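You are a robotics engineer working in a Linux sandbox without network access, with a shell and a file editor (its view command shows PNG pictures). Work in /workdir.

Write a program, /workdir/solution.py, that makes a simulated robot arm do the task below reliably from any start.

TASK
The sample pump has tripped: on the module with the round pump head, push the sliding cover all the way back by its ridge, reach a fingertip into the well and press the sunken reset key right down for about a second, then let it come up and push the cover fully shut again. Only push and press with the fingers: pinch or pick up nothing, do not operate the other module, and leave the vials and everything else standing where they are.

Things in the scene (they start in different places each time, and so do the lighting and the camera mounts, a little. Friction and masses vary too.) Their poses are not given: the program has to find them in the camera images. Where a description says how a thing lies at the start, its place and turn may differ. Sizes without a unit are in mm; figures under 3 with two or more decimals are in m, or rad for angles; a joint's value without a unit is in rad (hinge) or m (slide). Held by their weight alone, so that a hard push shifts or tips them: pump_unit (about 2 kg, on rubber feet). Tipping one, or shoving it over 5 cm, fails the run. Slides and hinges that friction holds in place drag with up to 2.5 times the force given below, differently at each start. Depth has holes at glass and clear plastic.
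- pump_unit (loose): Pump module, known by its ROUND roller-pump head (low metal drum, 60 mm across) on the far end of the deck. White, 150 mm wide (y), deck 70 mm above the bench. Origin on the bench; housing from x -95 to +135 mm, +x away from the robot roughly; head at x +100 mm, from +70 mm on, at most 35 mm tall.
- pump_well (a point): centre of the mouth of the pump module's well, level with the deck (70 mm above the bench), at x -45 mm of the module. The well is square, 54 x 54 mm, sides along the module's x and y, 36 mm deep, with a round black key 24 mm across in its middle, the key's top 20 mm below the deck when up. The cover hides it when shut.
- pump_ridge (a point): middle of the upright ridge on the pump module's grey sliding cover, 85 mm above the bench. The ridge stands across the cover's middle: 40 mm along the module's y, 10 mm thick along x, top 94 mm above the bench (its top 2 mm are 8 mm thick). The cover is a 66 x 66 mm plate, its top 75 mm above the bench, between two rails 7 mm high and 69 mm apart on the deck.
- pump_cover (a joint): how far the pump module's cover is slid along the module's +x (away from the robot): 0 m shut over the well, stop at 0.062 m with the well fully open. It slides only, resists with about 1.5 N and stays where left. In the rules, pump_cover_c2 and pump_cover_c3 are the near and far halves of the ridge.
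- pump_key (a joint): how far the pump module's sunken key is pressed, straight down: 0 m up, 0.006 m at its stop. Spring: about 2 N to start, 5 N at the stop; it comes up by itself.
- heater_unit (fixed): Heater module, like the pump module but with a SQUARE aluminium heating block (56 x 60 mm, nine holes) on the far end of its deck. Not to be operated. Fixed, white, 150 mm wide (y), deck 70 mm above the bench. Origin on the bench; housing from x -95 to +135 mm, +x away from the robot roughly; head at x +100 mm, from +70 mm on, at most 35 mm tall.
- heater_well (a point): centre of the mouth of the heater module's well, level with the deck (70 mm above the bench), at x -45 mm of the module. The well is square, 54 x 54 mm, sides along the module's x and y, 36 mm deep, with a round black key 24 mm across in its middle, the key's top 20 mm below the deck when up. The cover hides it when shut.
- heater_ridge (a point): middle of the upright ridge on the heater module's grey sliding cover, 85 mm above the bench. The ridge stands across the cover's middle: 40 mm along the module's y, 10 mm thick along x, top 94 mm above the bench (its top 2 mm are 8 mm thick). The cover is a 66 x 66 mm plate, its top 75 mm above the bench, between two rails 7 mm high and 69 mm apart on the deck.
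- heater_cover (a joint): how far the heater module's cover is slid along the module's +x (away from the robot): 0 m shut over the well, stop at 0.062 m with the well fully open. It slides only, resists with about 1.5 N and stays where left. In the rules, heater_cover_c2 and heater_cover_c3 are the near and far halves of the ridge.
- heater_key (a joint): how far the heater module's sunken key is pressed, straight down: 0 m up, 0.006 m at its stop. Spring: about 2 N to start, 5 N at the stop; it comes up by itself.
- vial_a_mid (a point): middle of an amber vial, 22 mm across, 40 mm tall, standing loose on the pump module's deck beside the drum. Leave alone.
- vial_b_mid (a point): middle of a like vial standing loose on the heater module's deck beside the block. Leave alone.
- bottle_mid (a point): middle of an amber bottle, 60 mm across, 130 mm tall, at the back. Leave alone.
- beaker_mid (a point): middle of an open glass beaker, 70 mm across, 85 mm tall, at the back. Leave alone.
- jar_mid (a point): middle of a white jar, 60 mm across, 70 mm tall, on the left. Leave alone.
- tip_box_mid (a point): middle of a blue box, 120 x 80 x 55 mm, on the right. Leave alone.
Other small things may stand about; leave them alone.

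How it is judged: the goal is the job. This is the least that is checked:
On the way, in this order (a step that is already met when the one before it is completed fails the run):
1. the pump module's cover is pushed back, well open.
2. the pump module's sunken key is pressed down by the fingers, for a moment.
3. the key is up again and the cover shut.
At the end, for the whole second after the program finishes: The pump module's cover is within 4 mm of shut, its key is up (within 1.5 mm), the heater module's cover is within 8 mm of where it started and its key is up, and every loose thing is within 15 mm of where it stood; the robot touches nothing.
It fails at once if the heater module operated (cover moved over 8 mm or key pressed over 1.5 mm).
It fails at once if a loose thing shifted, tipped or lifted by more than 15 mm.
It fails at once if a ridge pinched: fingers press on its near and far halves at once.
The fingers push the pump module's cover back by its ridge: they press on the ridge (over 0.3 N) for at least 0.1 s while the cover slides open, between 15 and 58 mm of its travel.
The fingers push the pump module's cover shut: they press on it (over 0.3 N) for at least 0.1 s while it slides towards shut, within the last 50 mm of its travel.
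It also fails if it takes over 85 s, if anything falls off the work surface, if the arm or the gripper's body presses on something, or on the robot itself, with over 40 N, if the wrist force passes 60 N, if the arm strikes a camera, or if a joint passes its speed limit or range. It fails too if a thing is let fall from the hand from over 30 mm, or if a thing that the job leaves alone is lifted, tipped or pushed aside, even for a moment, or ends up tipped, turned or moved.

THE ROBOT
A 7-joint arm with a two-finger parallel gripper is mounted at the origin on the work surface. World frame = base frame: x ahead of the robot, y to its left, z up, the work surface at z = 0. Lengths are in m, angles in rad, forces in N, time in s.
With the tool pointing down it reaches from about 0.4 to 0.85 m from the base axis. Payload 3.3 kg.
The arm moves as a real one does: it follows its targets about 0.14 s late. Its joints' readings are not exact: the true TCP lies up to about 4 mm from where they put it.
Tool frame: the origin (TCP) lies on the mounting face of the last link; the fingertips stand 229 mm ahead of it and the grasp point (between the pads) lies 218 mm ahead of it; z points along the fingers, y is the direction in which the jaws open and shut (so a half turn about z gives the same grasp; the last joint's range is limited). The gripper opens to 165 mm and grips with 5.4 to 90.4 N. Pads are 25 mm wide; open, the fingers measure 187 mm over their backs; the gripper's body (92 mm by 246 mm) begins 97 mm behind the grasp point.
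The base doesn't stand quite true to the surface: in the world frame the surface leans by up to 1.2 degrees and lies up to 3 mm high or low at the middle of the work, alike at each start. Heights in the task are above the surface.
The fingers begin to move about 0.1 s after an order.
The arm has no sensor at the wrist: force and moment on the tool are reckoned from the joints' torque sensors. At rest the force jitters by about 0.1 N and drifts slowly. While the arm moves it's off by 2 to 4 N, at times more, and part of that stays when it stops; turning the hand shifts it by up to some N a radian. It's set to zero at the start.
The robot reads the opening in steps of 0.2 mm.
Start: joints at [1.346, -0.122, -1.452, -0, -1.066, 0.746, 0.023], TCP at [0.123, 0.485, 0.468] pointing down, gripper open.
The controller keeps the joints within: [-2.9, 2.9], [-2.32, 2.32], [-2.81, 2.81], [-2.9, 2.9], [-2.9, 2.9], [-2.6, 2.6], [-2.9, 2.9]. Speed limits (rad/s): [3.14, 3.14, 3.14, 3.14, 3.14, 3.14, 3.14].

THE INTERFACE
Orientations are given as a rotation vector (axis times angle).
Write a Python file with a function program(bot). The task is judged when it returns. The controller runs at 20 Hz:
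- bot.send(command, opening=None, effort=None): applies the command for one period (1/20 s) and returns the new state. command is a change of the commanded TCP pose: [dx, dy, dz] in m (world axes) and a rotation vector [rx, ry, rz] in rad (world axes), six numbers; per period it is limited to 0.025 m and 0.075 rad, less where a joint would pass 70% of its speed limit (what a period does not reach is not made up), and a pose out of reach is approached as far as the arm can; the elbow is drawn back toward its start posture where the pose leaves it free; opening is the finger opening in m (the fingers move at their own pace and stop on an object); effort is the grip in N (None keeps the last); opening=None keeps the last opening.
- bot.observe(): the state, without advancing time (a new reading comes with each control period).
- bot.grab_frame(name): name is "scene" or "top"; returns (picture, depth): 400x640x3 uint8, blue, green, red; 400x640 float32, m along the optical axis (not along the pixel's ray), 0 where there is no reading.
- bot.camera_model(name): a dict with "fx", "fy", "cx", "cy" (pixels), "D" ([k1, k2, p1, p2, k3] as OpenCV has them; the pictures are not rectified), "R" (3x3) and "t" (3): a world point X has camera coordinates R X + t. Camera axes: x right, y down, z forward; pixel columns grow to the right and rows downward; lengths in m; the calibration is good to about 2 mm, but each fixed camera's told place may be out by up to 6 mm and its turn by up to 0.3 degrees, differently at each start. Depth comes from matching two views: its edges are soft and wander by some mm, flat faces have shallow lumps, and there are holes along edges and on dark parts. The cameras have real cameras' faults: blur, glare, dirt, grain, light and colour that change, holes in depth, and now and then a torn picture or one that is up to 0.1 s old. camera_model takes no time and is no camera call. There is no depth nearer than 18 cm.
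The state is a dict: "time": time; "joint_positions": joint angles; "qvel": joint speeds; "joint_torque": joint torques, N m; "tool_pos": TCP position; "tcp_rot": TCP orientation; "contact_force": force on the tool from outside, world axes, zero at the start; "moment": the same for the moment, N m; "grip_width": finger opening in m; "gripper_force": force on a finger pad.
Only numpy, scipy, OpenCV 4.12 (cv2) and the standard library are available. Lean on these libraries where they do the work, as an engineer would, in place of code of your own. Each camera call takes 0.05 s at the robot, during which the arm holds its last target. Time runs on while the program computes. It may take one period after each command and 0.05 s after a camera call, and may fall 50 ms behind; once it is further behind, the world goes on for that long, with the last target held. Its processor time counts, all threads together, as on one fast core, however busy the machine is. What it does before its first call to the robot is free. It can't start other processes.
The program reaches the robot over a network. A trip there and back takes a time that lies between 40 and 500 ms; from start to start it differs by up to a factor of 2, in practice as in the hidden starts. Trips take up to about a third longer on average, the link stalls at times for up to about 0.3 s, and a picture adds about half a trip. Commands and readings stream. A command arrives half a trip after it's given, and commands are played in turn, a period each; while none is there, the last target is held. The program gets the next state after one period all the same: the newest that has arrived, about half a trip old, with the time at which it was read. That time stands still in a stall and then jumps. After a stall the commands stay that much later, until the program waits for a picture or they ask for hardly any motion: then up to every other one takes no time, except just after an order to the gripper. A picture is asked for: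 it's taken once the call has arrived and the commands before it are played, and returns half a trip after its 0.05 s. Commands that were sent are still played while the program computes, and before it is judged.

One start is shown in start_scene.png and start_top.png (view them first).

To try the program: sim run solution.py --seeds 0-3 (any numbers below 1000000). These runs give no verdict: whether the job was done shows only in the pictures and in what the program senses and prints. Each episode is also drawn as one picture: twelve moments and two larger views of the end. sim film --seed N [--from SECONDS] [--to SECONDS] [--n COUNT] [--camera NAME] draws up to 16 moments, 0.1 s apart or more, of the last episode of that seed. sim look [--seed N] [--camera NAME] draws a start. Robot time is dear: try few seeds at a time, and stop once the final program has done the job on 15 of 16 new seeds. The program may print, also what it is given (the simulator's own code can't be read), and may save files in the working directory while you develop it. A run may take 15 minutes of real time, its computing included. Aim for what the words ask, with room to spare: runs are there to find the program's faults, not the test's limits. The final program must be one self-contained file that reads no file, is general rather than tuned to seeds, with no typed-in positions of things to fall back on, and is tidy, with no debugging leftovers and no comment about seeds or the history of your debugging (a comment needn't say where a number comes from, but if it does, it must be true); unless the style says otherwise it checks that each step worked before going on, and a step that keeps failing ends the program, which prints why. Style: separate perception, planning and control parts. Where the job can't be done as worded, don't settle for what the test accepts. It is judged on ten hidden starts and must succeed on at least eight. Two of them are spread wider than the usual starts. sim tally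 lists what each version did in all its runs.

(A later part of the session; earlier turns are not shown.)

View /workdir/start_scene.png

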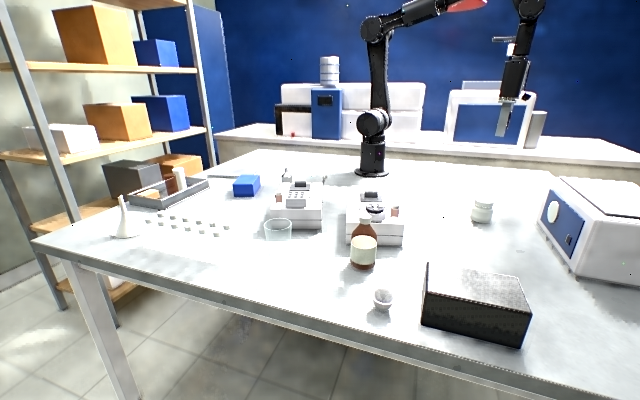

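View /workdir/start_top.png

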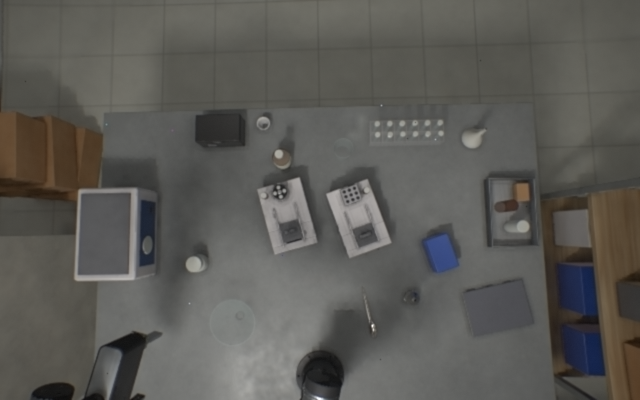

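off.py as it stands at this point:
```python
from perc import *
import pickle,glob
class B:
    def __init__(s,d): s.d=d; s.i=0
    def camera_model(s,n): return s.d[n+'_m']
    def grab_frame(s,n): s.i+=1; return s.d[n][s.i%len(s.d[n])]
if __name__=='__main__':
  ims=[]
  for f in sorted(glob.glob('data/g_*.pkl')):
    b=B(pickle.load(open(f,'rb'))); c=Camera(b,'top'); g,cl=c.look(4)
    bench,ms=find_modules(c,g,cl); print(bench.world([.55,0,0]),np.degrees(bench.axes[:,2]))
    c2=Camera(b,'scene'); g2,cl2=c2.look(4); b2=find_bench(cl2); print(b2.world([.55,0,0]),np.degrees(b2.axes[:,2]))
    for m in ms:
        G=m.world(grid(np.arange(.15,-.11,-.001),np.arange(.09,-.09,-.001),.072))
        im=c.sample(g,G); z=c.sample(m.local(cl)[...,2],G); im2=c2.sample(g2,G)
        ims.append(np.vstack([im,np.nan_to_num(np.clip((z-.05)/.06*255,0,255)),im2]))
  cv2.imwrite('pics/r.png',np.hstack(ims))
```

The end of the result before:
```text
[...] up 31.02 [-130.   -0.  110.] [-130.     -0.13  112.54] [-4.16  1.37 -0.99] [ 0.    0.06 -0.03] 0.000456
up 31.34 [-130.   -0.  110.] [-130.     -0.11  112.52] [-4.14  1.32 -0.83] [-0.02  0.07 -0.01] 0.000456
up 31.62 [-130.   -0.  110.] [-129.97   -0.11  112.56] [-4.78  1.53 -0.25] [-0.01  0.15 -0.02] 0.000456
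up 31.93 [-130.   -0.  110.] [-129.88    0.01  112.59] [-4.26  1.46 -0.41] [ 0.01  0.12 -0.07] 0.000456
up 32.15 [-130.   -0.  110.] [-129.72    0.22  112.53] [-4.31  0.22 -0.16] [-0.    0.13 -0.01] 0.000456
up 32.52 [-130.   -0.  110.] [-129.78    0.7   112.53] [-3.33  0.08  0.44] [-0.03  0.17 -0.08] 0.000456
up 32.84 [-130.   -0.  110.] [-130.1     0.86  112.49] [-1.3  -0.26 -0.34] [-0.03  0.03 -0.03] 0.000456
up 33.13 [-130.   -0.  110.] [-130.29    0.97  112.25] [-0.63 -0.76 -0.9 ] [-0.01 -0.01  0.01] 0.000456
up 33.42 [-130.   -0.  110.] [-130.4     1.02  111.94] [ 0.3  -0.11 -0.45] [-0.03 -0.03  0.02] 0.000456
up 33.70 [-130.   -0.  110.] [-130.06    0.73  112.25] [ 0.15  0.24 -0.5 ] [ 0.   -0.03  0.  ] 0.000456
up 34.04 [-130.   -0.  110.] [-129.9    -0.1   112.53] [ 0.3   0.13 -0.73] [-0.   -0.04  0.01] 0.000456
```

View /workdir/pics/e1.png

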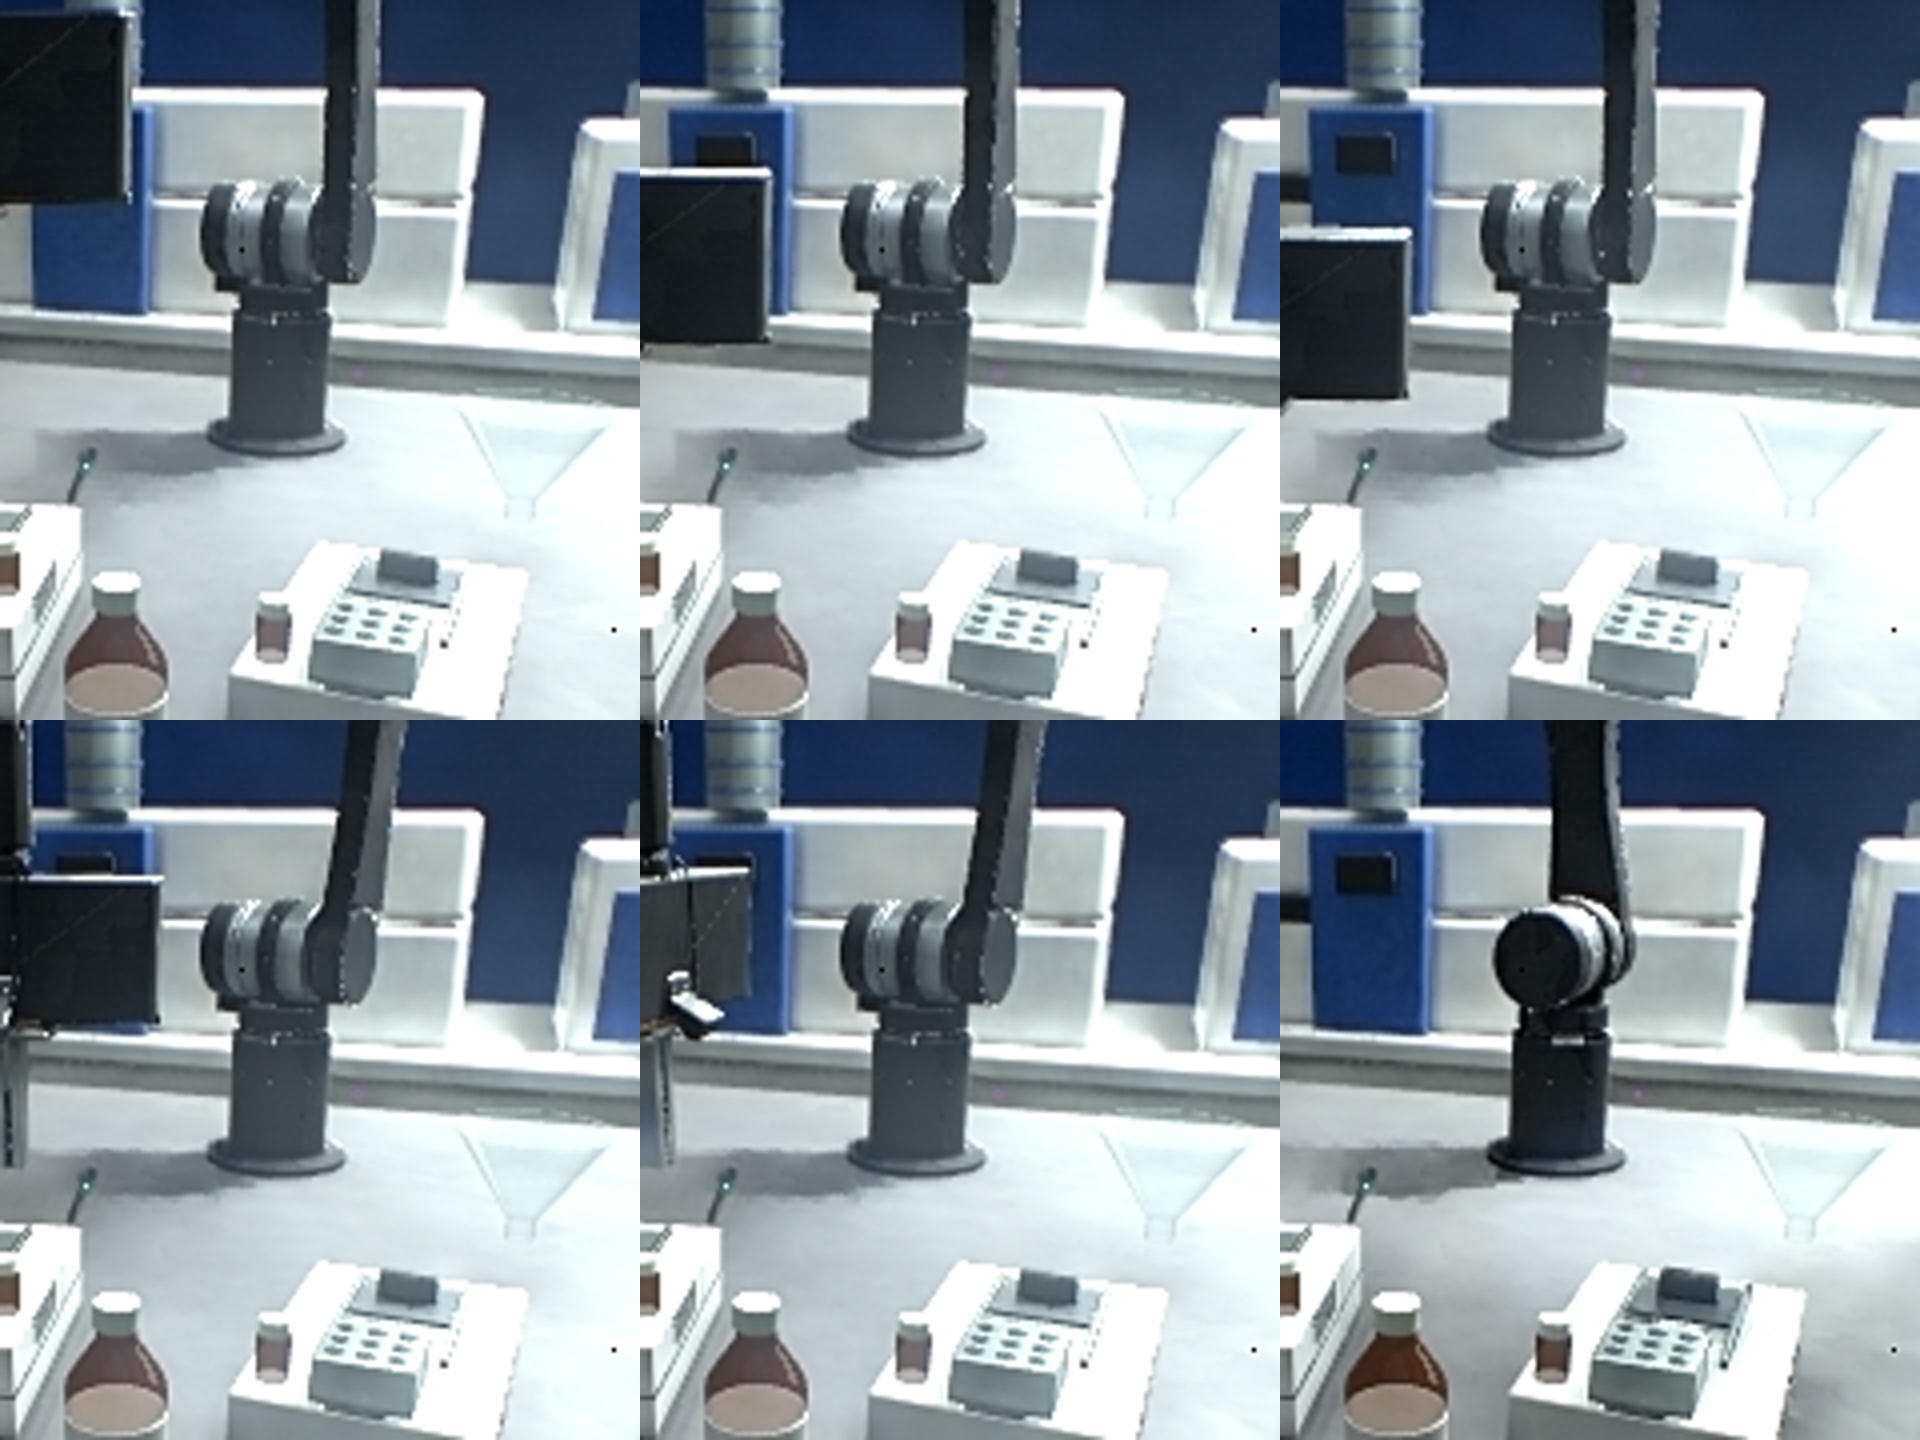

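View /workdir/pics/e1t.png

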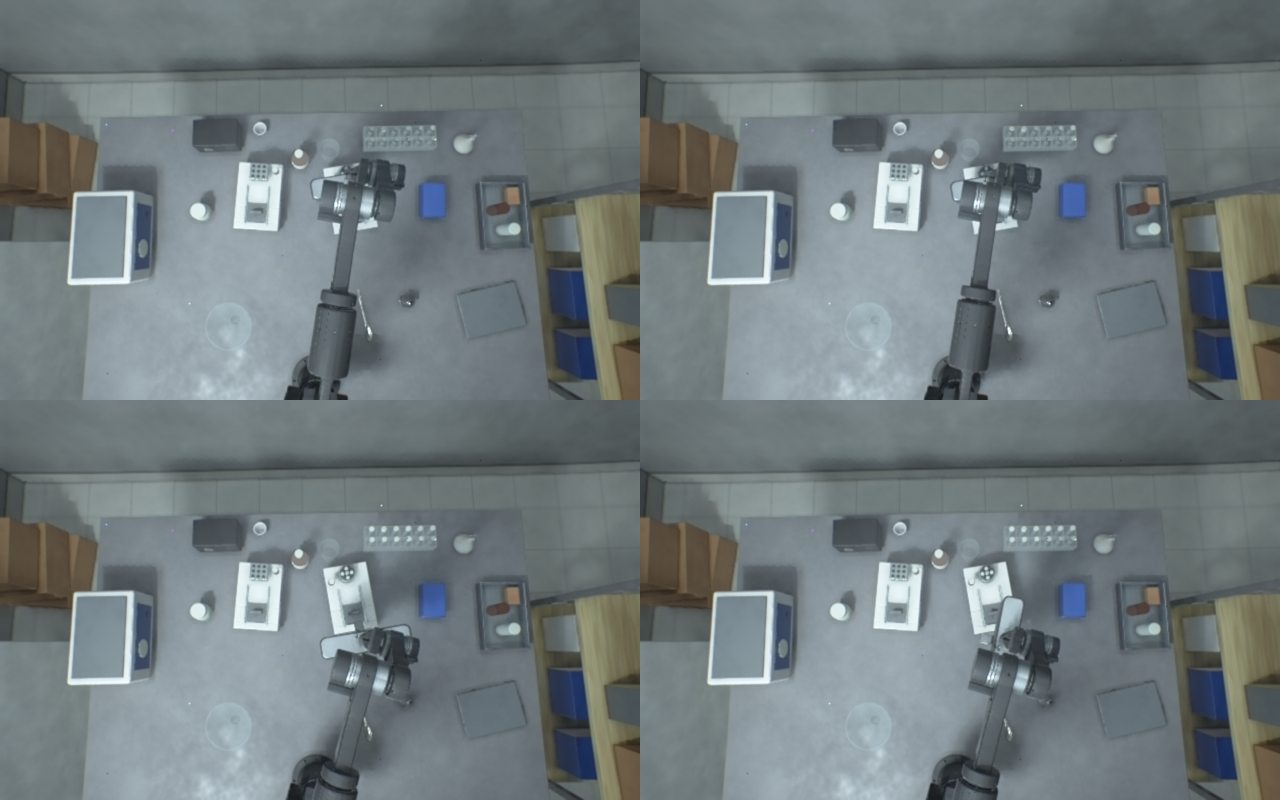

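```bash
cd /workdir; python3 - <<'E'
import pickle,numpy as np,cv2
L,P,o,A,M=pickle.load(open('/workdir/data/e1.pkl','rb'))
cv2.imwrite('/workdir/pics/e1.png',np.vstack([np.hstack([cv2.resize(P[k][1][1][0][110:230,220:330],None,fx=6,fy=6,interpolation=cv2.INTER_CUBIC) for k in ks]) for ks in((1,2,3),(4,5,0))]))
from scipy.spatial.transform import Rotation as R
for i in (0,130,200,300,len(L)-1):
  t,p,r,s=L[i];print(t,(R.from_rotvec(s['tcp_rot'])*R.from_rotvec(r).inv()).as_rotvec(),s['joint_positions'])
E
sim look --seed 1 --camera foo
```

View /workdir/pics/e1.png

View /workdir/pics/film_5_1.png

```text
go [-8.55183256e-05 -2.05531734e-05  4.00346198e-04] [ 1.34627759e+00 -1.20098813e-01 -1.45442734e+00 -6.14588512e-06
 -1.06714603e+00  7.43871886e-01  2.38871413e-02]
go2 [ 0.00030721 -0.00616616  0.00051057] [-0.17554388  0.20465218 -1.2249091   0.00584821 -0.91343672  0.78664343
 -0.32321641]
probe [ 0.00046535 -0.00422766  0.00063738] [-0.17462348  0.23608479 -1.3851527   0.00561815 -0.86678049  0.64355836
 -0.32351909]
back [-2.80024810e-05 -3.67601004e-03  1.04733195e-03] [-0.17421574  0.24343755 -1.40285008  0.00504358 -0.85883598  0.62691013
 -0.32361507]
up [ 0.00363906 -0.00090605  0.00101058] [-0.28211588 -0.13745238 -1.70874486  0.01062566 -1.00981489  0.56334963
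 -1.63106251]
refused: cameras: scene, top
```

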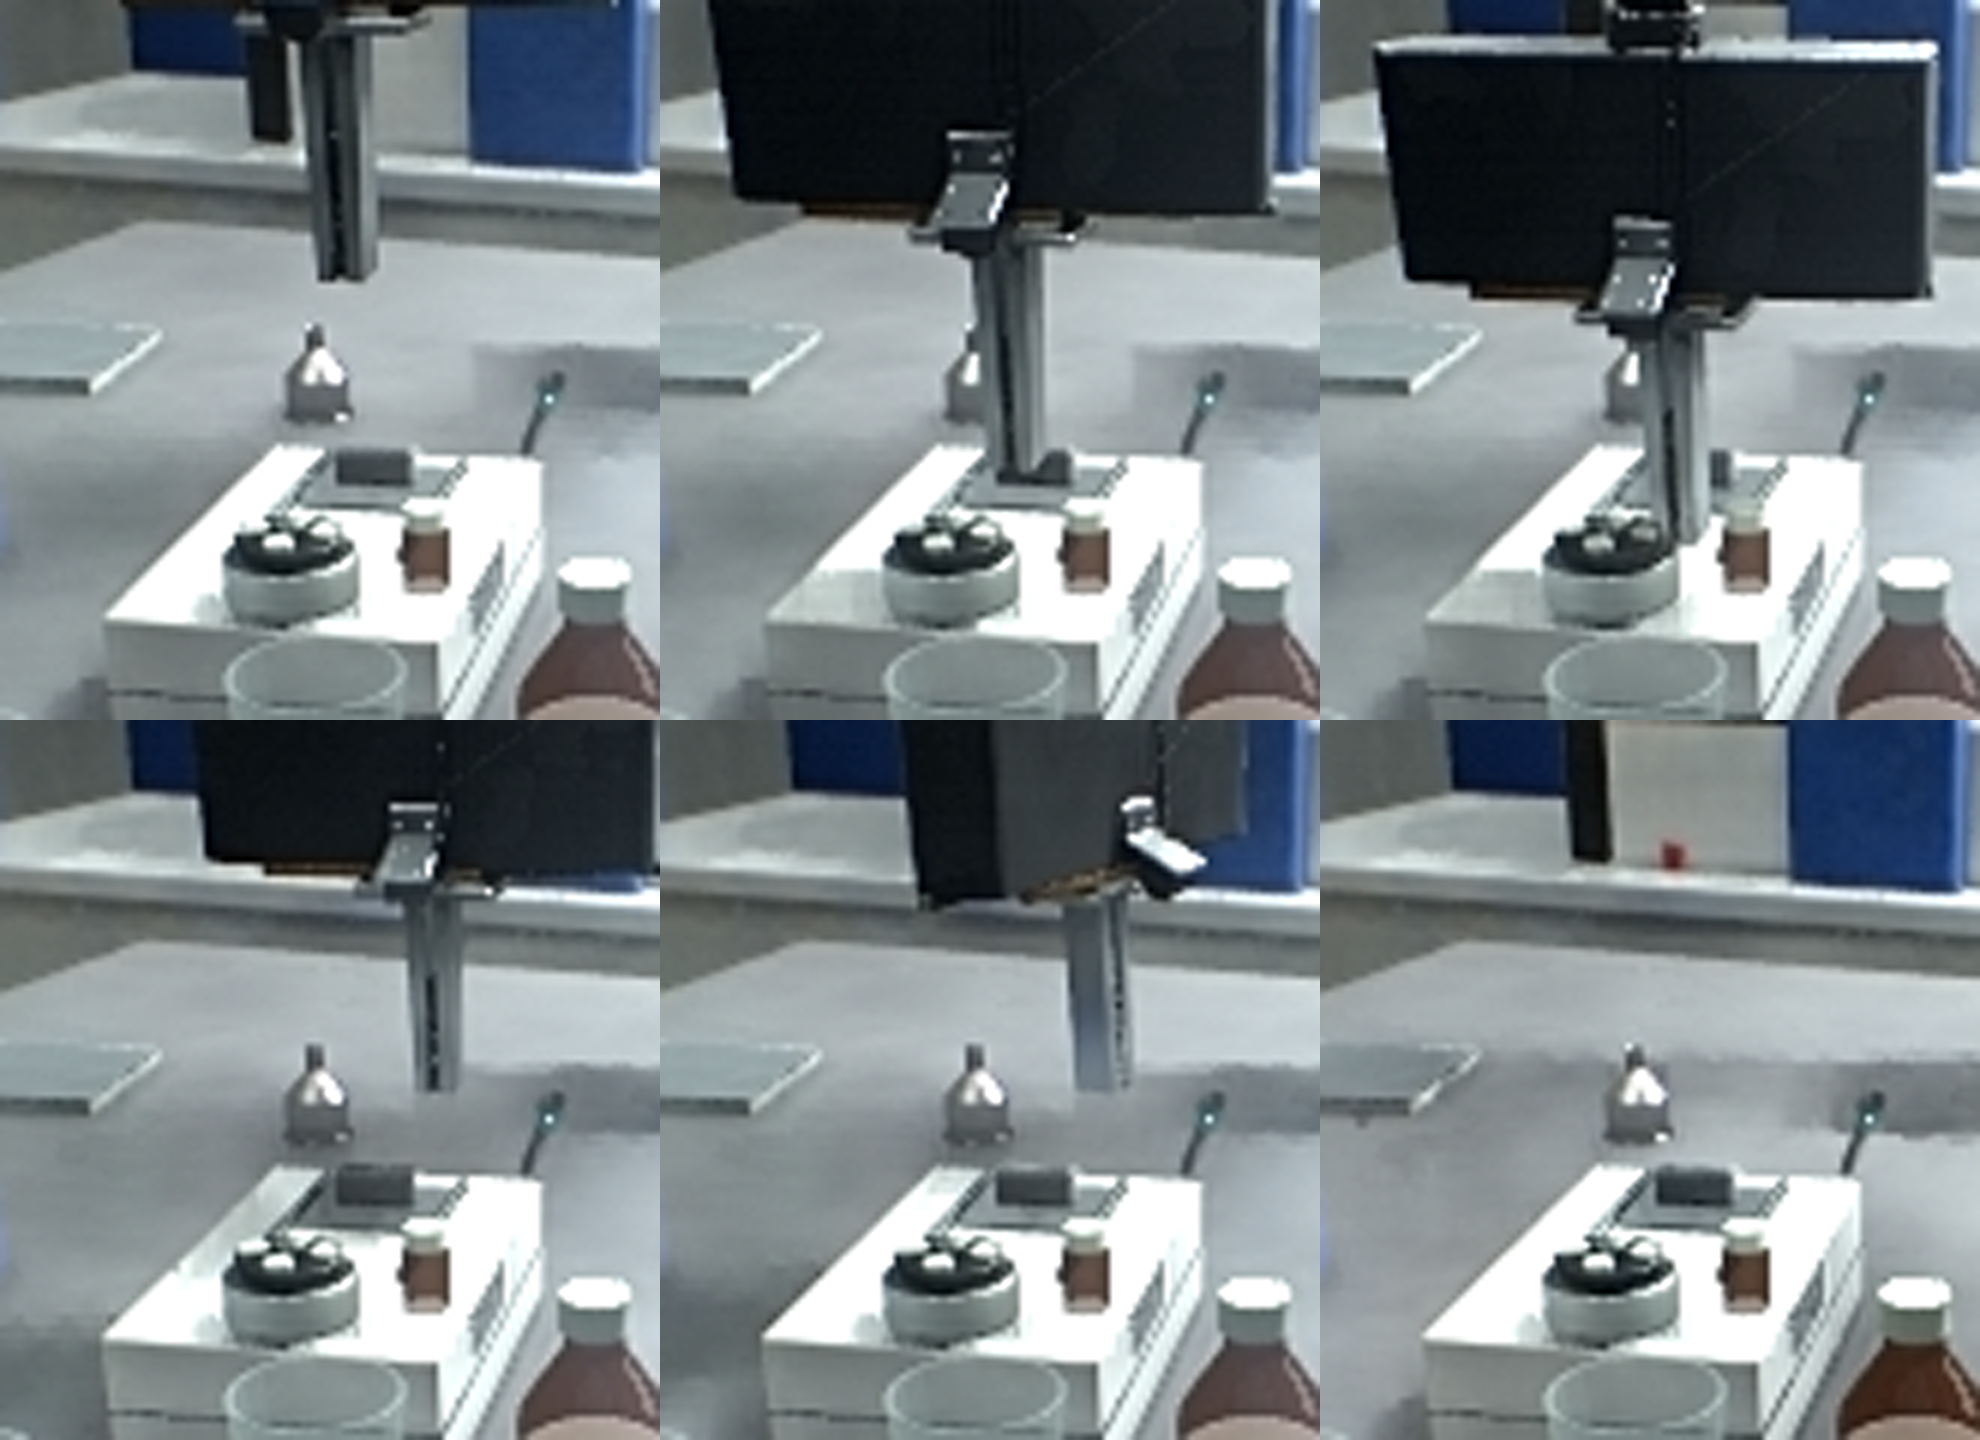

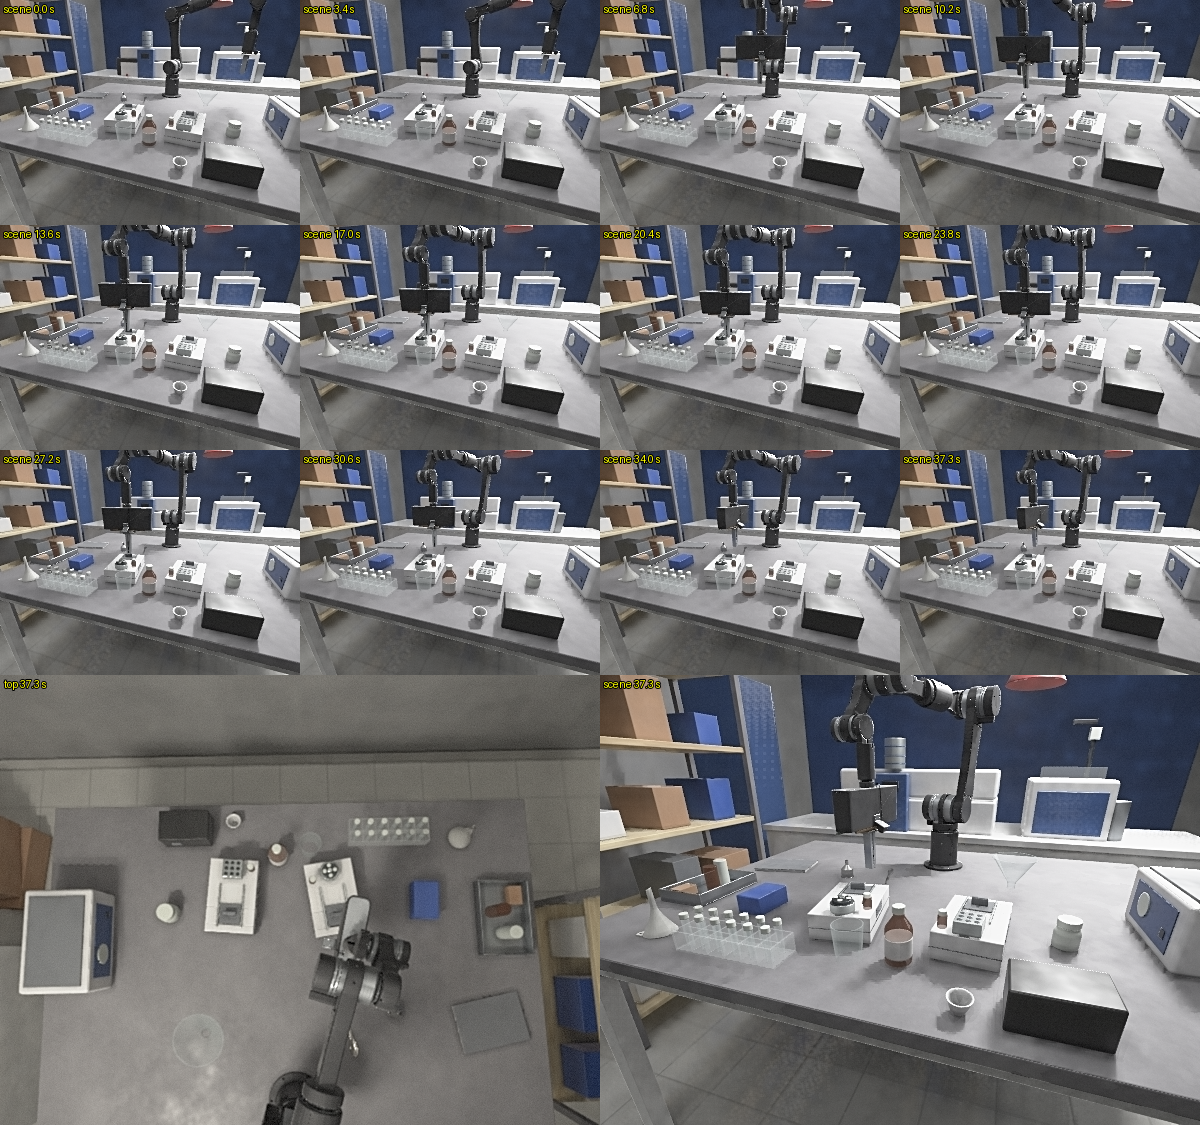

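```bash
cd /workdir; cat > solution.py <<'E'
"""Reset the sample pump: slide its cover open, press the sunken key, slide the cover shut.

The top camera finds the pump module. Camera and arm may disagree by a centimetre, so the shut
fingers, used as one upright post, then feel for the deck (z), a rail (y) and the cover's stop (x).
Lengths are in m, angles in rad, forces in N, times in s.
"""
from collections import namedtuple
from dataclasses import dataclass

import cv2
import numpy as np
from scipy import ndimage, optimize
from scipy.spatial.transform import Rotation

# A module, in its own frame.
HOUSING_NEAR, HOUSING_FAR, HOUSING_HALF_Y = -0.095, 0.135, 0.075
DECK_Z = 0.070
HEAD_X, HEAD_NEAR = 0.100, 0.070
WELL_X = -0.045
KEY_UP_Z, KEY_DOWN_Z = 0.050, 0.044
COVER_HALF, COVER_Z, COVER_TRAVEL = 0.033, 0.075, 0.062
RIDGE_HALF_X, RIDGE_TOP_Z = 0.005, 0.094
RAIL_Y = 0.0345

# The robot. The shut fingers' half sizes are along the module's axes.
PERIOD = 0.05
FINGER_LENGTH, FINGER_HALF_X, FINGER_HALF_Y = 0.229, 0.0125, 0.011
GRIP = 30.0

X, Y, Z = np.eye(3)


class StepFailed(Exception):
    """A step of the job could not be done."""


@dataclass(frozen=True)
class Frame:
    """A right-handed frame; the columns of `axes` are its axes in the world."""
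    origin: np.ndarray
    axes: np.ndarray

    def world(self, local):
        return self.origin + np.asarray(local) @ self.axes.T

    def local(self, world):
        return (np.asarray(world) - self.origin) @ self.axes

    def moved(self, x=0.0, y=0.0, z=0.0, yaw=0.0):
        return Frame(self.world([x, y, z]), self.axes @ Rotation.from_rotvec(yaw * Z).as_matrix())


# ---------------------------------------------------------------- perception

def grid(xs, ys, z):
    """Points of a level grid, indexed [x, y]."""
    x, y = np.meshgrid(xs, ys, indexing="ij")
    return np.stack([x, y, np.full(x.shape, z)], -1)


class View:
    """A few frames of the top camera, merged, to be read at world points."""

    def __init__(self, bot, frames):
        model = bot.camera_model("top")
        self.K = np.array([[model["fx"], 0, model["cx"]], [0, model["fy"], model["cy"]], [0, 0, 1]])
        self.D, self.R, self.t = (np.asarray(model[key], float) for key in ("D", "R", "t"))
        pictures, depths = zip(*(bot.grab_frame("top") for _ in range(frames)))
        self.grey = np.median([cv2.cvtColor(p, cv2.COLOR_BGR2GRAY) for p in pictures], axis=0)
        readings = np.count_nonzero(depths, axis=0)
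        depth = np.sum(depths, axis=0) / np.maximum(readings, 1)
        nearest = ndimage.distance_transform_edt(readings == 0, return_distances=False, return_indices=True)
        depth = depth[tuple(nearest)]
        pixels = np.indices(depth.shape, np.float32)[::-1].reshape(2, -1).T.copy()
        rays = cv2.undistortPoints(pixels[:, None], self.K, self.D).reshape(*depth.shape, 2)
        self.cloud = (np.dstack([rays * depth[..., None], depth]) - self.t) @ self.R
        self.bench = self._fit_bench()
        self.height = self.bench.local(self.cloud)[..., 2]

    def _fit_bench(self):
        points = self.cloud[::3, ::3].reshape(-1, 3)
        x, y, z = points.T
        points = points[(x > 0.2) & (x < 0.9) & (abs(y) < 0.45) & (abs(z) < 0.04)]
        if len(points) < 500:
            raise StepFailed("the top camera does not see the bench")
        design = np.c_[points[:, :2], np.ones(len(points))]
        inliers = np.ones(len(points), bool)
        for band in (0.015, 0.008, 0.006, 0.006):
            plane = np.linalg.lstsq(design[inliers], points[inliers, 2], rcond=None)[0]
            inliers = abs(design @ plane - points[:, 2]) < band
        lean = Rotation.align_vectors([[-plane[0], -plane[1], 1.0]], [Z])[0]
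        return Frame(plane[2] * Z, lean.as_matrix())

    def read(self, image, frame, points):
        """Values of `image` where the `points` of `frame` appear."""
        seen = (frame.world(points) @ self.R.T + self.t).reshape(-1, 3)
        pixels = cv2.projectPoints(seen, np.zeros(3), np.zeros(3), self.K, self.D)[0][:, 0]
        values = ndimage.map_coordinates(image, pixels.T[::-1], order=1, mode="nearest")
        return values.reshape(np.shape(points)[:-1])


def find_housings(view):
    """Rough frames of the two modules: the best matches of their footprint at deck height."""
    cell = 0.004
    xs, ys = np.arange(0.15, 1.05, cell), np.arange(-0.6, 0.6, cell)
    height = view.read(view.height, view.bench, grid(xs, ys, DECK_Z))
    raised = ((height > DECK_Z - 0.02) & (height < DECK_Z + 0.05)).astype(np.float32)
    span = np.arange(-40, 41) * cell
    yaws = np.radians(np.arange(-60, 61, 3))
    scores = []
    for yaw in yaws:
        turned = abs(grid(span, span, 0.0) @ Rotation.from_rotvec(yaw * Z).as_matrix())
        outside = np.maximum(turned[..., 0] - (HOUSING_FAR - HOUSING_NEAR) / 2,
                             turned[..., 1] - HOUSING_HALF_Y)
        deck, surround = outside < 0, (outside >= 0) & (outside < 0.02)
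        scores.append(cv2.filter2D(raised, -1, deck / deck.sum() - surround / surround.sum()))
    scores = np.array(scores)
    housings = []
    for _ in range(2):
        k, i, j = np.unravel_index(scores.argmax(), scores.shape)
        if scores[k, i, j] < 0.65:
            break
        centre = view.bench.moved(xs[i], ys[j], yaw=yaws[k])
        housings.append(centre.moved(x=-(HOUSING_NEAR + HOUSING_FAR) / 2))
        scores[:, np.hypot(*np.meshgrid(xs - xs[i], ys - ys[j], indexing="ij")) < 0.13] = 0
    return housings


def fit_outline(view, module):
    """Refine a module's frame on the deck's outline, first in depth and then in brightness."""
    xs = np.linspace(HOUSING_NEAR + 0.008, HOUSING_FAR - 0.008, 40)
    ys = np.linspace(0.008 - HOUSING_HALF_Y, HOUSING_HALF_Y - 0.008, 26)
    sides = [(grid(xs, [HOUSING_HALF_Y], DECK_Z), Y), (grid(xs, [-HOUSING_HALF_Y], DECK_Z), -Y),
             (grid([HOUSING_NEAR], ys, DECK_Z), -X), (grid([HOUSING_FAR], ys[abs(ys) > 0.04], DECK_Z), X)]
    edge = np.vstack([points.reshape(-1, 3) for points, _ in sides])
    outward = np.vstack([np.tile(normal, (points.size // 3, 1)) for points, normal in sides])
    unit = np.array([0.002, 0.002, 0.0, 0.02])

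    def shifted(frame, step):
        return frame.moved(*(np.insert(step, 2, 0.0) * unit))

    def misfit(step, frame, image, gap):
        inner, outer = view.read(image, shifted(frame, step), [edge - gap * outward, edge + gap * outward])
        return np.mean(outer - inner)

    for image, gap in ((np.minimum(view.height, DECK_Z), 0.005), (view.grey, 0.002)):
        fit = optimize.minimize(misfit, np.zeros(3), (module, image, gap), "Nelder-Mead", bounds=[(-3, 3)] * 3,
                                options={"initial_simplex": np.eye(4, 3), "xatol": 0.05, "fatol": np.inf})
        module = shifted(module, fit.x)
    return module


def head_squareness(view, module):
    """Height of the head at a square's corners as a share of that at its middle; None if no head."""
    middle = view.read(view.height, module, grid(HEAD_X + np.linspace(-0.012, 0.012, 5),
                                                 np.linspace(-0.012, 0.012, 5), 0.1)).mean() - DECK_Z
    offsets = np.array([-0.026, -0.023, 0.023, 0.026])
    corners = view.read(view.height, module, grid(HEAD_X + offsets, offsets, 0.1)).mean() - DECK_Z
    return corners / middle if middle > 0.015 else None


def find_pump(view):
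    """Frame of the module with the round head, or None unless it is clearly told from the other."""
    modules = [fit_outline(view, housing) for housing in find_housings(view)]
    squareness = [head_squareness(view, module) for module in modules]
    if len(modules) < 2 or None in squareness or np.ptp(squareness) < 0.15:
        return None
    return modules[np.argmin(squareness)]


def cover_travel(view, module):
    """How far the cover stands open: roughly from the ridge's height, finely from the far edge."""
    travels = np.arange(-0.006, COVER_TRAVEL + 0.006, 0.0005)
    across = np.linspace(-0.015, 0.015, 7)
    ridge = view.read(view.height, module, grid(WELL_X + travels, across, RIDGE_TOP_Z)).mean(axis=1)
    if not COVER_Z < ridge.max() < RIDGE_TOP_Z + 0.02:
        raise StepFailed("the cover's ridge is not to be seen")
    travels = travels[abs(travels - travels[ridge.argmax()]) < 0.010]
    edge, across = WELL_X + COVER_HALF + travels, np.linspace(-0.026, 0.026, 15)
    deck, cover = (view.read(view.grey, module, grid(edge + gap, across, COVER_Z)) for gap in (0.003, -0.003))
    return travels[np.mean(deck - cover, axis=1).argmax()]


# ---------------------------------------------------------------- planning
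# Points are places of the fingertips' middle, in the module's frame.

MISMATCH = 0.016                        # allowance for camera and arm disagreeing
TRAVEL_Z = 0.220                        # clear of everything on the bench
HOP_Z = RIDGE_TOP_Z + 0.016             # clear of the ridge and the head
PUSH_Z = COVER_Z + 0.007                # clear of the cover and the rails, low on the ridge
PUSH_GAP = RIDGE_HALF_X + FINGER_HALF_X


def hand_rotation(module):
    """Fingers straight down onto the deck, side by side along the ridge."""
    return Rotation.from_matrix(module.axes @ np.diag([-1.0, 1.0, -1.0]))


def bare_deck_x(travel):
    """Middle of the free deck between the cover and the head."""
    return (WELL_X + travel + COVER_HALF + HEAD_NEAR) / 2


def pushing_x(travel, sense):
    """Where the fingers meet the ridge when they push towards open (sense +1) or shut (-1)."""
    return WELL_X + travel - sense * PUSH_GAP


def lookout(module):
    """A world point, swung aside about the base, at which the arm leaves the module in view."""
    well = module.world([WELL_X, 0.0, TRAVEL_Z])
    bearing = np.arctan2(well[1], well[0]) + 0.55
    return np.array([0.46 * np.cos(bearing), 0.46 * np.sin(bearing), well[2]])


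def easing(duration):
    """Shares of a motion done after each period, starting and ending at rest."""
    shares = np.linspace(0, 1, int(np.ceil(max(duration, 0.2) / PERIOD)) + 1)[1:]
    return shares ** 2 * (3 - 2 * shares)


def straight_path(start, end, speed):
    """Points on a line; `speed` is the highest on the way."""
    return start + np.outer(easing(1.5 * np.linalg.norm(end - start) / speed), end - start)


def swing_path(start, end, speed):
    """Points on an arc about the robot's base."""
    a, b = (np.array([np.hypot(p[0], p[1]), np.arctan2(p[1], p[0]), p[2]]) for p in (start, end))
    length = np.linalg.norm((b - a) * [1, max(a[0], b[0]), 1])
    radius, bearing, z = (a + np.outer(easing(1.5 * length / speed), b - a)).T
    return np.c_[radius * np.cos(bearing), radius * np.sin(bearing), z]


# ---------------------------------------------------------------- control

Reading = namedtuple("Reading", "time tip force")


class Arm:
    """Moves the shut fingers' tip. All points and directions are in the world frame."""

    BUMP_FORCE = 20.0
    FEEL_SPEED = 0.008

    def __init__(self, bot):
        self.bot = bot
        self.readings = []
        self._record(bot.observe())
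        self.target = self.now.tip
        self.rotation = Rotation.from_rotvec(self.state["tcp_rot"])

    @property
    def now(self):
        return self.readings[-1]

    def _record(self, state):
        self.state = state
        tip = state["tool_pos"] + Rotation.from_rotvec(state["tcp_rot"]).apply(FINGER_LENGTH * Z)
        if not self.readings or state["time"] > self.now.time:
            self.readings.append(Reading(state["time"], tip, np.array(state["contact_force"])))

    def since(self, time):
        """Times, tip positions and forces read from `time` on."""
        return [np.array(column) for column in zip(*(r for r in self.readings if r.time >= time))]

    def _step(self, tip, rotation=None):
        rotation = self.rotation if rotation is None else rotation
        shift = tip - self.target - FINGER_LENGTH * (rotation.apply(Z) - self.rotation.apply(Z))
        turn = (rotation * self.rotation.inv()).as_rotvec()
        self._record(self.bot.send(np.r_[shift, turn], opening=0.0, effort=GRIP))
        self.target, self.rotation = tip, rotation

    def hold(self, duration):
        for _ in range(round(duration / PERIOD)):
            self._step(self.target)

    def settle(self):
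        """Wait until the arm rests. A picture returns only once all earlier commands are played."""
        self.hold(0.3)
        self.bot.grab_frame("top")
        self.hold(PERIOD)

    def arrive(self):
        """Settle in free space, and reckon later motions from where the tip then is."""
        self.settle()
        miss = np.linalg.norm(self.now.tip - self.target)
        self.target = self.now.tip
        if miss > 0.012:
            raise StepFailed(f"the arm stopped {miss * 1e3:.0f} mm from its target")

    def swing(self, tip, rotation, speed=0.45):
        path = swing_path(self.target, tip, speed)
        start, turn = self.rotation, (rotation * self.rotation.inv()).as_rotvec()
        for point, share in zip(path, easing((len(path) - 0.5) * PERIOD)):
            self._step(point, Rotation.from_rotvec(share * turn) * start)

    def move(self, tip, speed, guarded=True):
        before = self.now.force
        for point in straight_path(self.target, tip, speed):
            self._step(point)
            if guarded and np.linalg.norm(self.now.force - before) > self.BUMP_FORCE:
                raise StepFailed("the fingers ran into something")

    def feel(self, direction, reach, lead, force):
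        """Creep along `direction` until the tip is stopped; its place there, or None within `reach`.

        The target never runs more than `lead` ahead of the last reading, which bounds the contact
        force however late the readings are. A stop is a standstill with the force risen by `force`.
        """
        start = self.now
        while self.now.time - start.time < 12.0:
            room = lead - (self.target - self.now.tip) @ direction
            self._step(self.target + direction * np.clip(room, 0.0, self.FEEL_SPEED * PERIOD))
            _, tips, forces = self.since(self.now.time - 0.25)
            still = len(tips) > 2 and np.ptp(tips @ direction) < 0.0004
            if still and (start.force - forces[-2:].mean(axis=0)) @ direction > force:
                return self.now.tip
            if (self.now.tip - start.tip) @ direction > reach:
                break
        return None


# ---------------------------------------------------------------- the job

class PumpReset:
    """The steps of the job, each of them checked."""

    ATTEMPTS = 2

    def __init__(self, bot):
        self.bot = bot
        self.arm = Arm(bot)
        self.seen = None        # the module's frame as the camera has it
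        self.felt = None        # the same as the arm has it
        self.travel = None      # the cover's travel as last seen

    def run(self):
        self.locate()
        self.approach(bare_deck_x(self.travel))
        self.feel_deck()
        self.feel_rail()
        self.retry(self.open_cover)
        self.approach(WELL_X)
        self.retry(self.press_key)
        self.retry(self.shut_cover)

    def retry(self, step):
        for attempt in range(1, self.ATTEMPTS + 1):
            trouble = step()
            if trouble is None:
                return
            print(f"{step.__name__}, attempt {attempt}: {trouble}")
        raise StepFailed(f"{step.__name__} keeps failing: {trouble}")

    # Motions in the module's frame.

    def target(self):
        return self.felt.local(self.arm.target)

    def go(self, speed, x=None, y=None, z=None, guarded=True):
        point = [old if new is None else new for old, new in zip(self.target(), (x, y, z))]
        self.arm.move(self.felt.world(point), speed, guarded)

    def approach(self, x):
        """Bring the fingers over the module's centre line at `x`, just above the ridge."""
        if self.target()[2] > TRAVEL_Z - 0.04:
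            self.arm.swing(self.felt.world([x, 0.0, TRAVEL_Z - 0.05]), hand_rotation(self.felt))
            self.go(0.15, z=HOP_Z + 0.01)
            self.arm.arrive()
        else:
            self.go(0.10, z=HOP_Z)
        self.go(0.15, x, 0.0, HOP_Z)

    def touch(self, direction, expected, reach, lead, force):
        """Feel along a module axis for a stop `expected` on it, then back off. Its error, or None."""
        contact = self.arm.feel(self.felt.axes @ direction, reach, lead, force)
        self.arm.move(self.arm.now.tip - 0.003 * (self.felt.axes @ direction), 0.04, guarded=False)
        return None if contact is None else self.felt.local(contact) @ abs(direction) - expected

    def withdraw(self):
        self.go(0.15, z=TRAVEL_Z - 0.04, guarded=False)

    def inspect(self):
        """Swing aside and see where the cover stands."""
        self.withdraw()
        self.arm.swing(lookout(self.felt), self.arm.rotation)
        self.arm.hold(0.2)
        view = View(self.bot, 3)
        self.travel = cover_travel(view, fit_outline(view, self.seen))

    # Steps. Those given to `retry` return what went wrong, or None.

    def locate(self):
        for frames in (3, 5, 7):
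            view = View(self.bot, frames)
            self.seen = self.felt = find_pump(view)
            if self.seen is not None:
                self.travel = cover_travel(view, self.seen)
                print(f"pump module at {self.seen.origin.round(3)}, cover {self.travel * 1e3:.1f} mm open")
                return
        raise StepFailed("the pump module was not found, or not told from the heater module")

    def feel_deck(self):
        self.go(0.06, z=DECK_Z + MISMATCH)
        self.arm.arrive()
        error = self.touch(-Z, DECK_Z, 2.2 * MISMATCH, lead=0.003, force=4.0)
        if error is None:
            raise StepFailed("the deck was not felt where it was seen")
        self.felt = self.felt.moved(z=error)
        print(f"deck felt {error * 1e3:+.1f} mm from where it was seen")

    def feel_rail(self):
        expected = RAIL_Y - FINGER_HALF_Y
        self.go(0.04, y=expected - MISMATCH, z=DECK_Z + 0.003, guarded=False)
        self.arm.arrive()
        error = self.touch(Y, expected, 2.2 * MISMATCH, lead=0.003, force=2.5)
        if error is None:
            raise StepFailed("the rail was not felt where it was seen")
        self.felt = self.felt.moved(y=error)
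        print(f"rail felt {error * 1e3:+.1f} mm from where it was seen")

    def slide_cover(self, sense, start_x, margin):
        """Push the ridge to a stop, creeping the last `margin`. The stop's error along x, or None."""
        stop_x = pushing_x(COVER_TRAVEL if sense > 0 else 0.0, sense)
        self.approach(start_x)
        self.go(0.06, z=PUSH_Z)
        self.arm.arrive()
        self.go(0.04, stop_x - sense * margin, 0.0, PUSH_Z)
        self.arm.settle()
        return self.touch(sense * X, stop_x, margin + MISMATCH, lead=0.004, force=2.5)

    def open_cover(self):
        error = self.slide_cover(+1, pushing_x(self.travel, +1) - MISMATCH - 0.005, MISMATCH)
        self.inspect()
        if error is None:
            return "the cover's stop was not felt"
        if self.travel < COVER_TRAVEL - 0.004:
            return f"the cover is only {self.travel * 1e3:.1f} mm open"
        self.felt = self.felt.moved(x=error)
        print(f"cover {self.travel * 1e3:.1f} mm open; stop felt {error * 1e3:+.1f} mm from where it was seen")
        return None

    def press_key(self):
        self.go(0.06, WELL_X, 0.0, DECK_Z + 0.008)
        self.go(0.04, z=KEY_UP_Z + 0.004)
        self.arm.arrive()
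        free = self.arm.now
        self.go(0.02, z=KEY_DOWN_Z - 0.0025)
        self.arm.hold(0.9)
        self.go(0.02, z=KEY_UP_Z + 0.004, guarded=False)
        self.arm.settle()
        times, tips, forces = self.arm.since(free.time)
        heights = self.felt.local(tips)[:, 2]
        down = heights < heights.min() + 0.0005
        force = np.median((forces[down] - free.force) @ self.felt.axes[:, 2])
        outcome = f"{(KEY_UP_Z - heights.min()) * 1e3:.1f} mm with {force:.1f} N for {np.ptp(times[down]):.1f} s"
        if abs(heights.min() - KEY_DOWN_Z) > 0.002 or force < 5.0:
            return f"the key did not go to its stop: {outcome}"
        print(f"key pressed {outcome}")
        return None

    def shut_cover(self):
        gap_middle = (WELL_X + COVER_TRAVEL + RIDGE_HALF_X + HEAD_NEAR) / 2
        error = self.slide_cover(-1, gap_middle, 0.006)
        self.inspect()
        if self.travel > 0.003:
            return f"the cover is still {self.travel * 1e3:.1f} mm open"
        print(f"cover shut, seen at {self.travel * 1e3:.1f} mm", error)
        return None


def program(bot):
    job = PumpReset(bot)
    try:
        job.run()
        print("done: the pump is reset")
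    except StepFailed as failure:
        print(f"stopped: {failure}")
        if job.felt is not None:
            job.withdraw()
    job.arm.settle()
E
cat > off.py <<'E'
from solution import *
import pickle,glob,time
class B:
    def __init__(s,d): s.d=d; s.i=0
    def camera_model(s,n): return s.d[n+'_m']
    def grab_frame(s,n): s.i+=1; return s.d[n][s.i%len(s.d[n])]
for f in sorted(glob.glob('data/g_*.pkl')):
    b=B(pickle.load(open(f,'rb'))); t=time.process_time(); v=View(b,3); t1=time.process_time()
    p=find_pump(v); t2=time.process_time(); print(f,t1-t,t2-t1)
    for h in find_housings(v):
        m=fit_outline(v,h); print('  ',m.origin.round(4),np.degrees(np.arctan2(m.axes[1,0],m.axes[0,0])).round(1),h.local(m.origin).round(4),head_squareness(v,m),cover_travel(v,m))
E
python3 off.py
cat > wrap.py <<'E'

import pickle as _pk, time as _tm, sys as _sys
_prog=program
class _Bot:
    def __init__(s,b): s.b=b; s.log=[]; s.frames=[]; s.job=None
    def observe(s): return s.b.observe()
    def camera_model(s,n): return s.b.camera_model(n)
    def grab_frame(s,n):
        r=s.b.grab_frame(n)
        if _sys._getframe(1).f_code.co_name!='settle': s.frames.append(r)
        return r
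    def send(s,c,**k):
        st=s.b.send(c,**k); f=_sys._getframe(1); tip=f.f_locals['tip']; names=[]
        while f:
            names.append(f.f_code.co_name)
            if f.f_code.co_name=='run' and 'self' in f.f_locals and hasattr(f.f_locals['self'],'felt'): s.job=f.f_locals['self']; break
            f=f.f_back
        s.log.append(('/'.join(n for n in names[-2:0:-1] if n!='retry'),tip,st)); return st
def program(bot):
    b=_Bot(bot)
    try: _prog(b)
    finally:
        j=b.job; fn='data/r_%d.pkl'%(_tm.time()*1000); print(fn)
        _pk.dump(dict(log=b.log,top=b.frames,top_m=bot.camera_model('top'),felt=j and (j.felt.origin,j.felt.axes),seen=j and (j.seen.origin,j.seen.axes)),open(fn,'wb'))
E
cat > show.py <<'E'
import pickle,numpy as np,sys,re
from scipy.spatial.transform import Rotation as R
np.set_printoptions(precision=1,suppress=True,linewidth=200,floatmode='fixed')
d=pickle.load(open(sys.argv[1],'rb')); o,A=d['felt']; k=int(sys.argv[3])
for i,(t,p,s) in enumerate(d['log']):
    if i%k==0 and re.search(sys.argv[2],t):
        tip=s['tool_pos']+R.from_rotvec(s['tcp_rot']).apply([0,0,.229])
        print(t[:12]+'..'+t[-11:],'%.2f'%s['time'],(p-o)@A*1e3,(tip-o)@A*1e3,s['contact_force']@A)
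E
```

```text
data/g_1799216856845.pkl 0.11631727700000005 0.315269056
   [0.5777 0.1081 0.0091] -3.0 [-0.0002 -0.001   0.    ] 0.40439428788350434 0.0025000000000000074
   [ 0.5821 -0.1275  0.0101] 16.8 [ 0.0038  0.0007 -0.    ] -0.18383182081996846 0.011000000000000015
data/g_1799216859014.pkl 0.08435206999999978 0.30373530900000034
   [0.5056 0.1056 0.0021] -0.5 [-0.0004  0.0016 -0.    ] 0.09334970879119754 0.008500000000000013
   [ 0.573  -0.1623  0.0022] 8.3 [-0.0011  0.001   0.    ] 0.5036116408975466 0.006500000000000011
data/g_1799216859015.pkl 0.08558560899999978 0.3123157299999999
   [0.6135 0.1607 0.0026] 2.1 [-0.0005  0.0007  0.    ] -0.06435981136189546 0.010000000000000014
   [ 0.5435 -0.087   0.0019] -18.1 [ 0.0009 -0.001  -0.    ] 0.3350601425360633 0.008500000000000013
data/g_1799216860604.pkl 0.0790211649999999 0.287682899
   [6.074e-01 1.986e-01 5.000e-04] -4.6 [-0.0027  0.0014  0.    ] 0.6806804750147054 0.008000000000000012
   [ 0.5965 -0.1236 -0.0006] 8.4 [-0.0018 -0.0002  0.    ] 0.06281825057788998 0.009500000000000014
```

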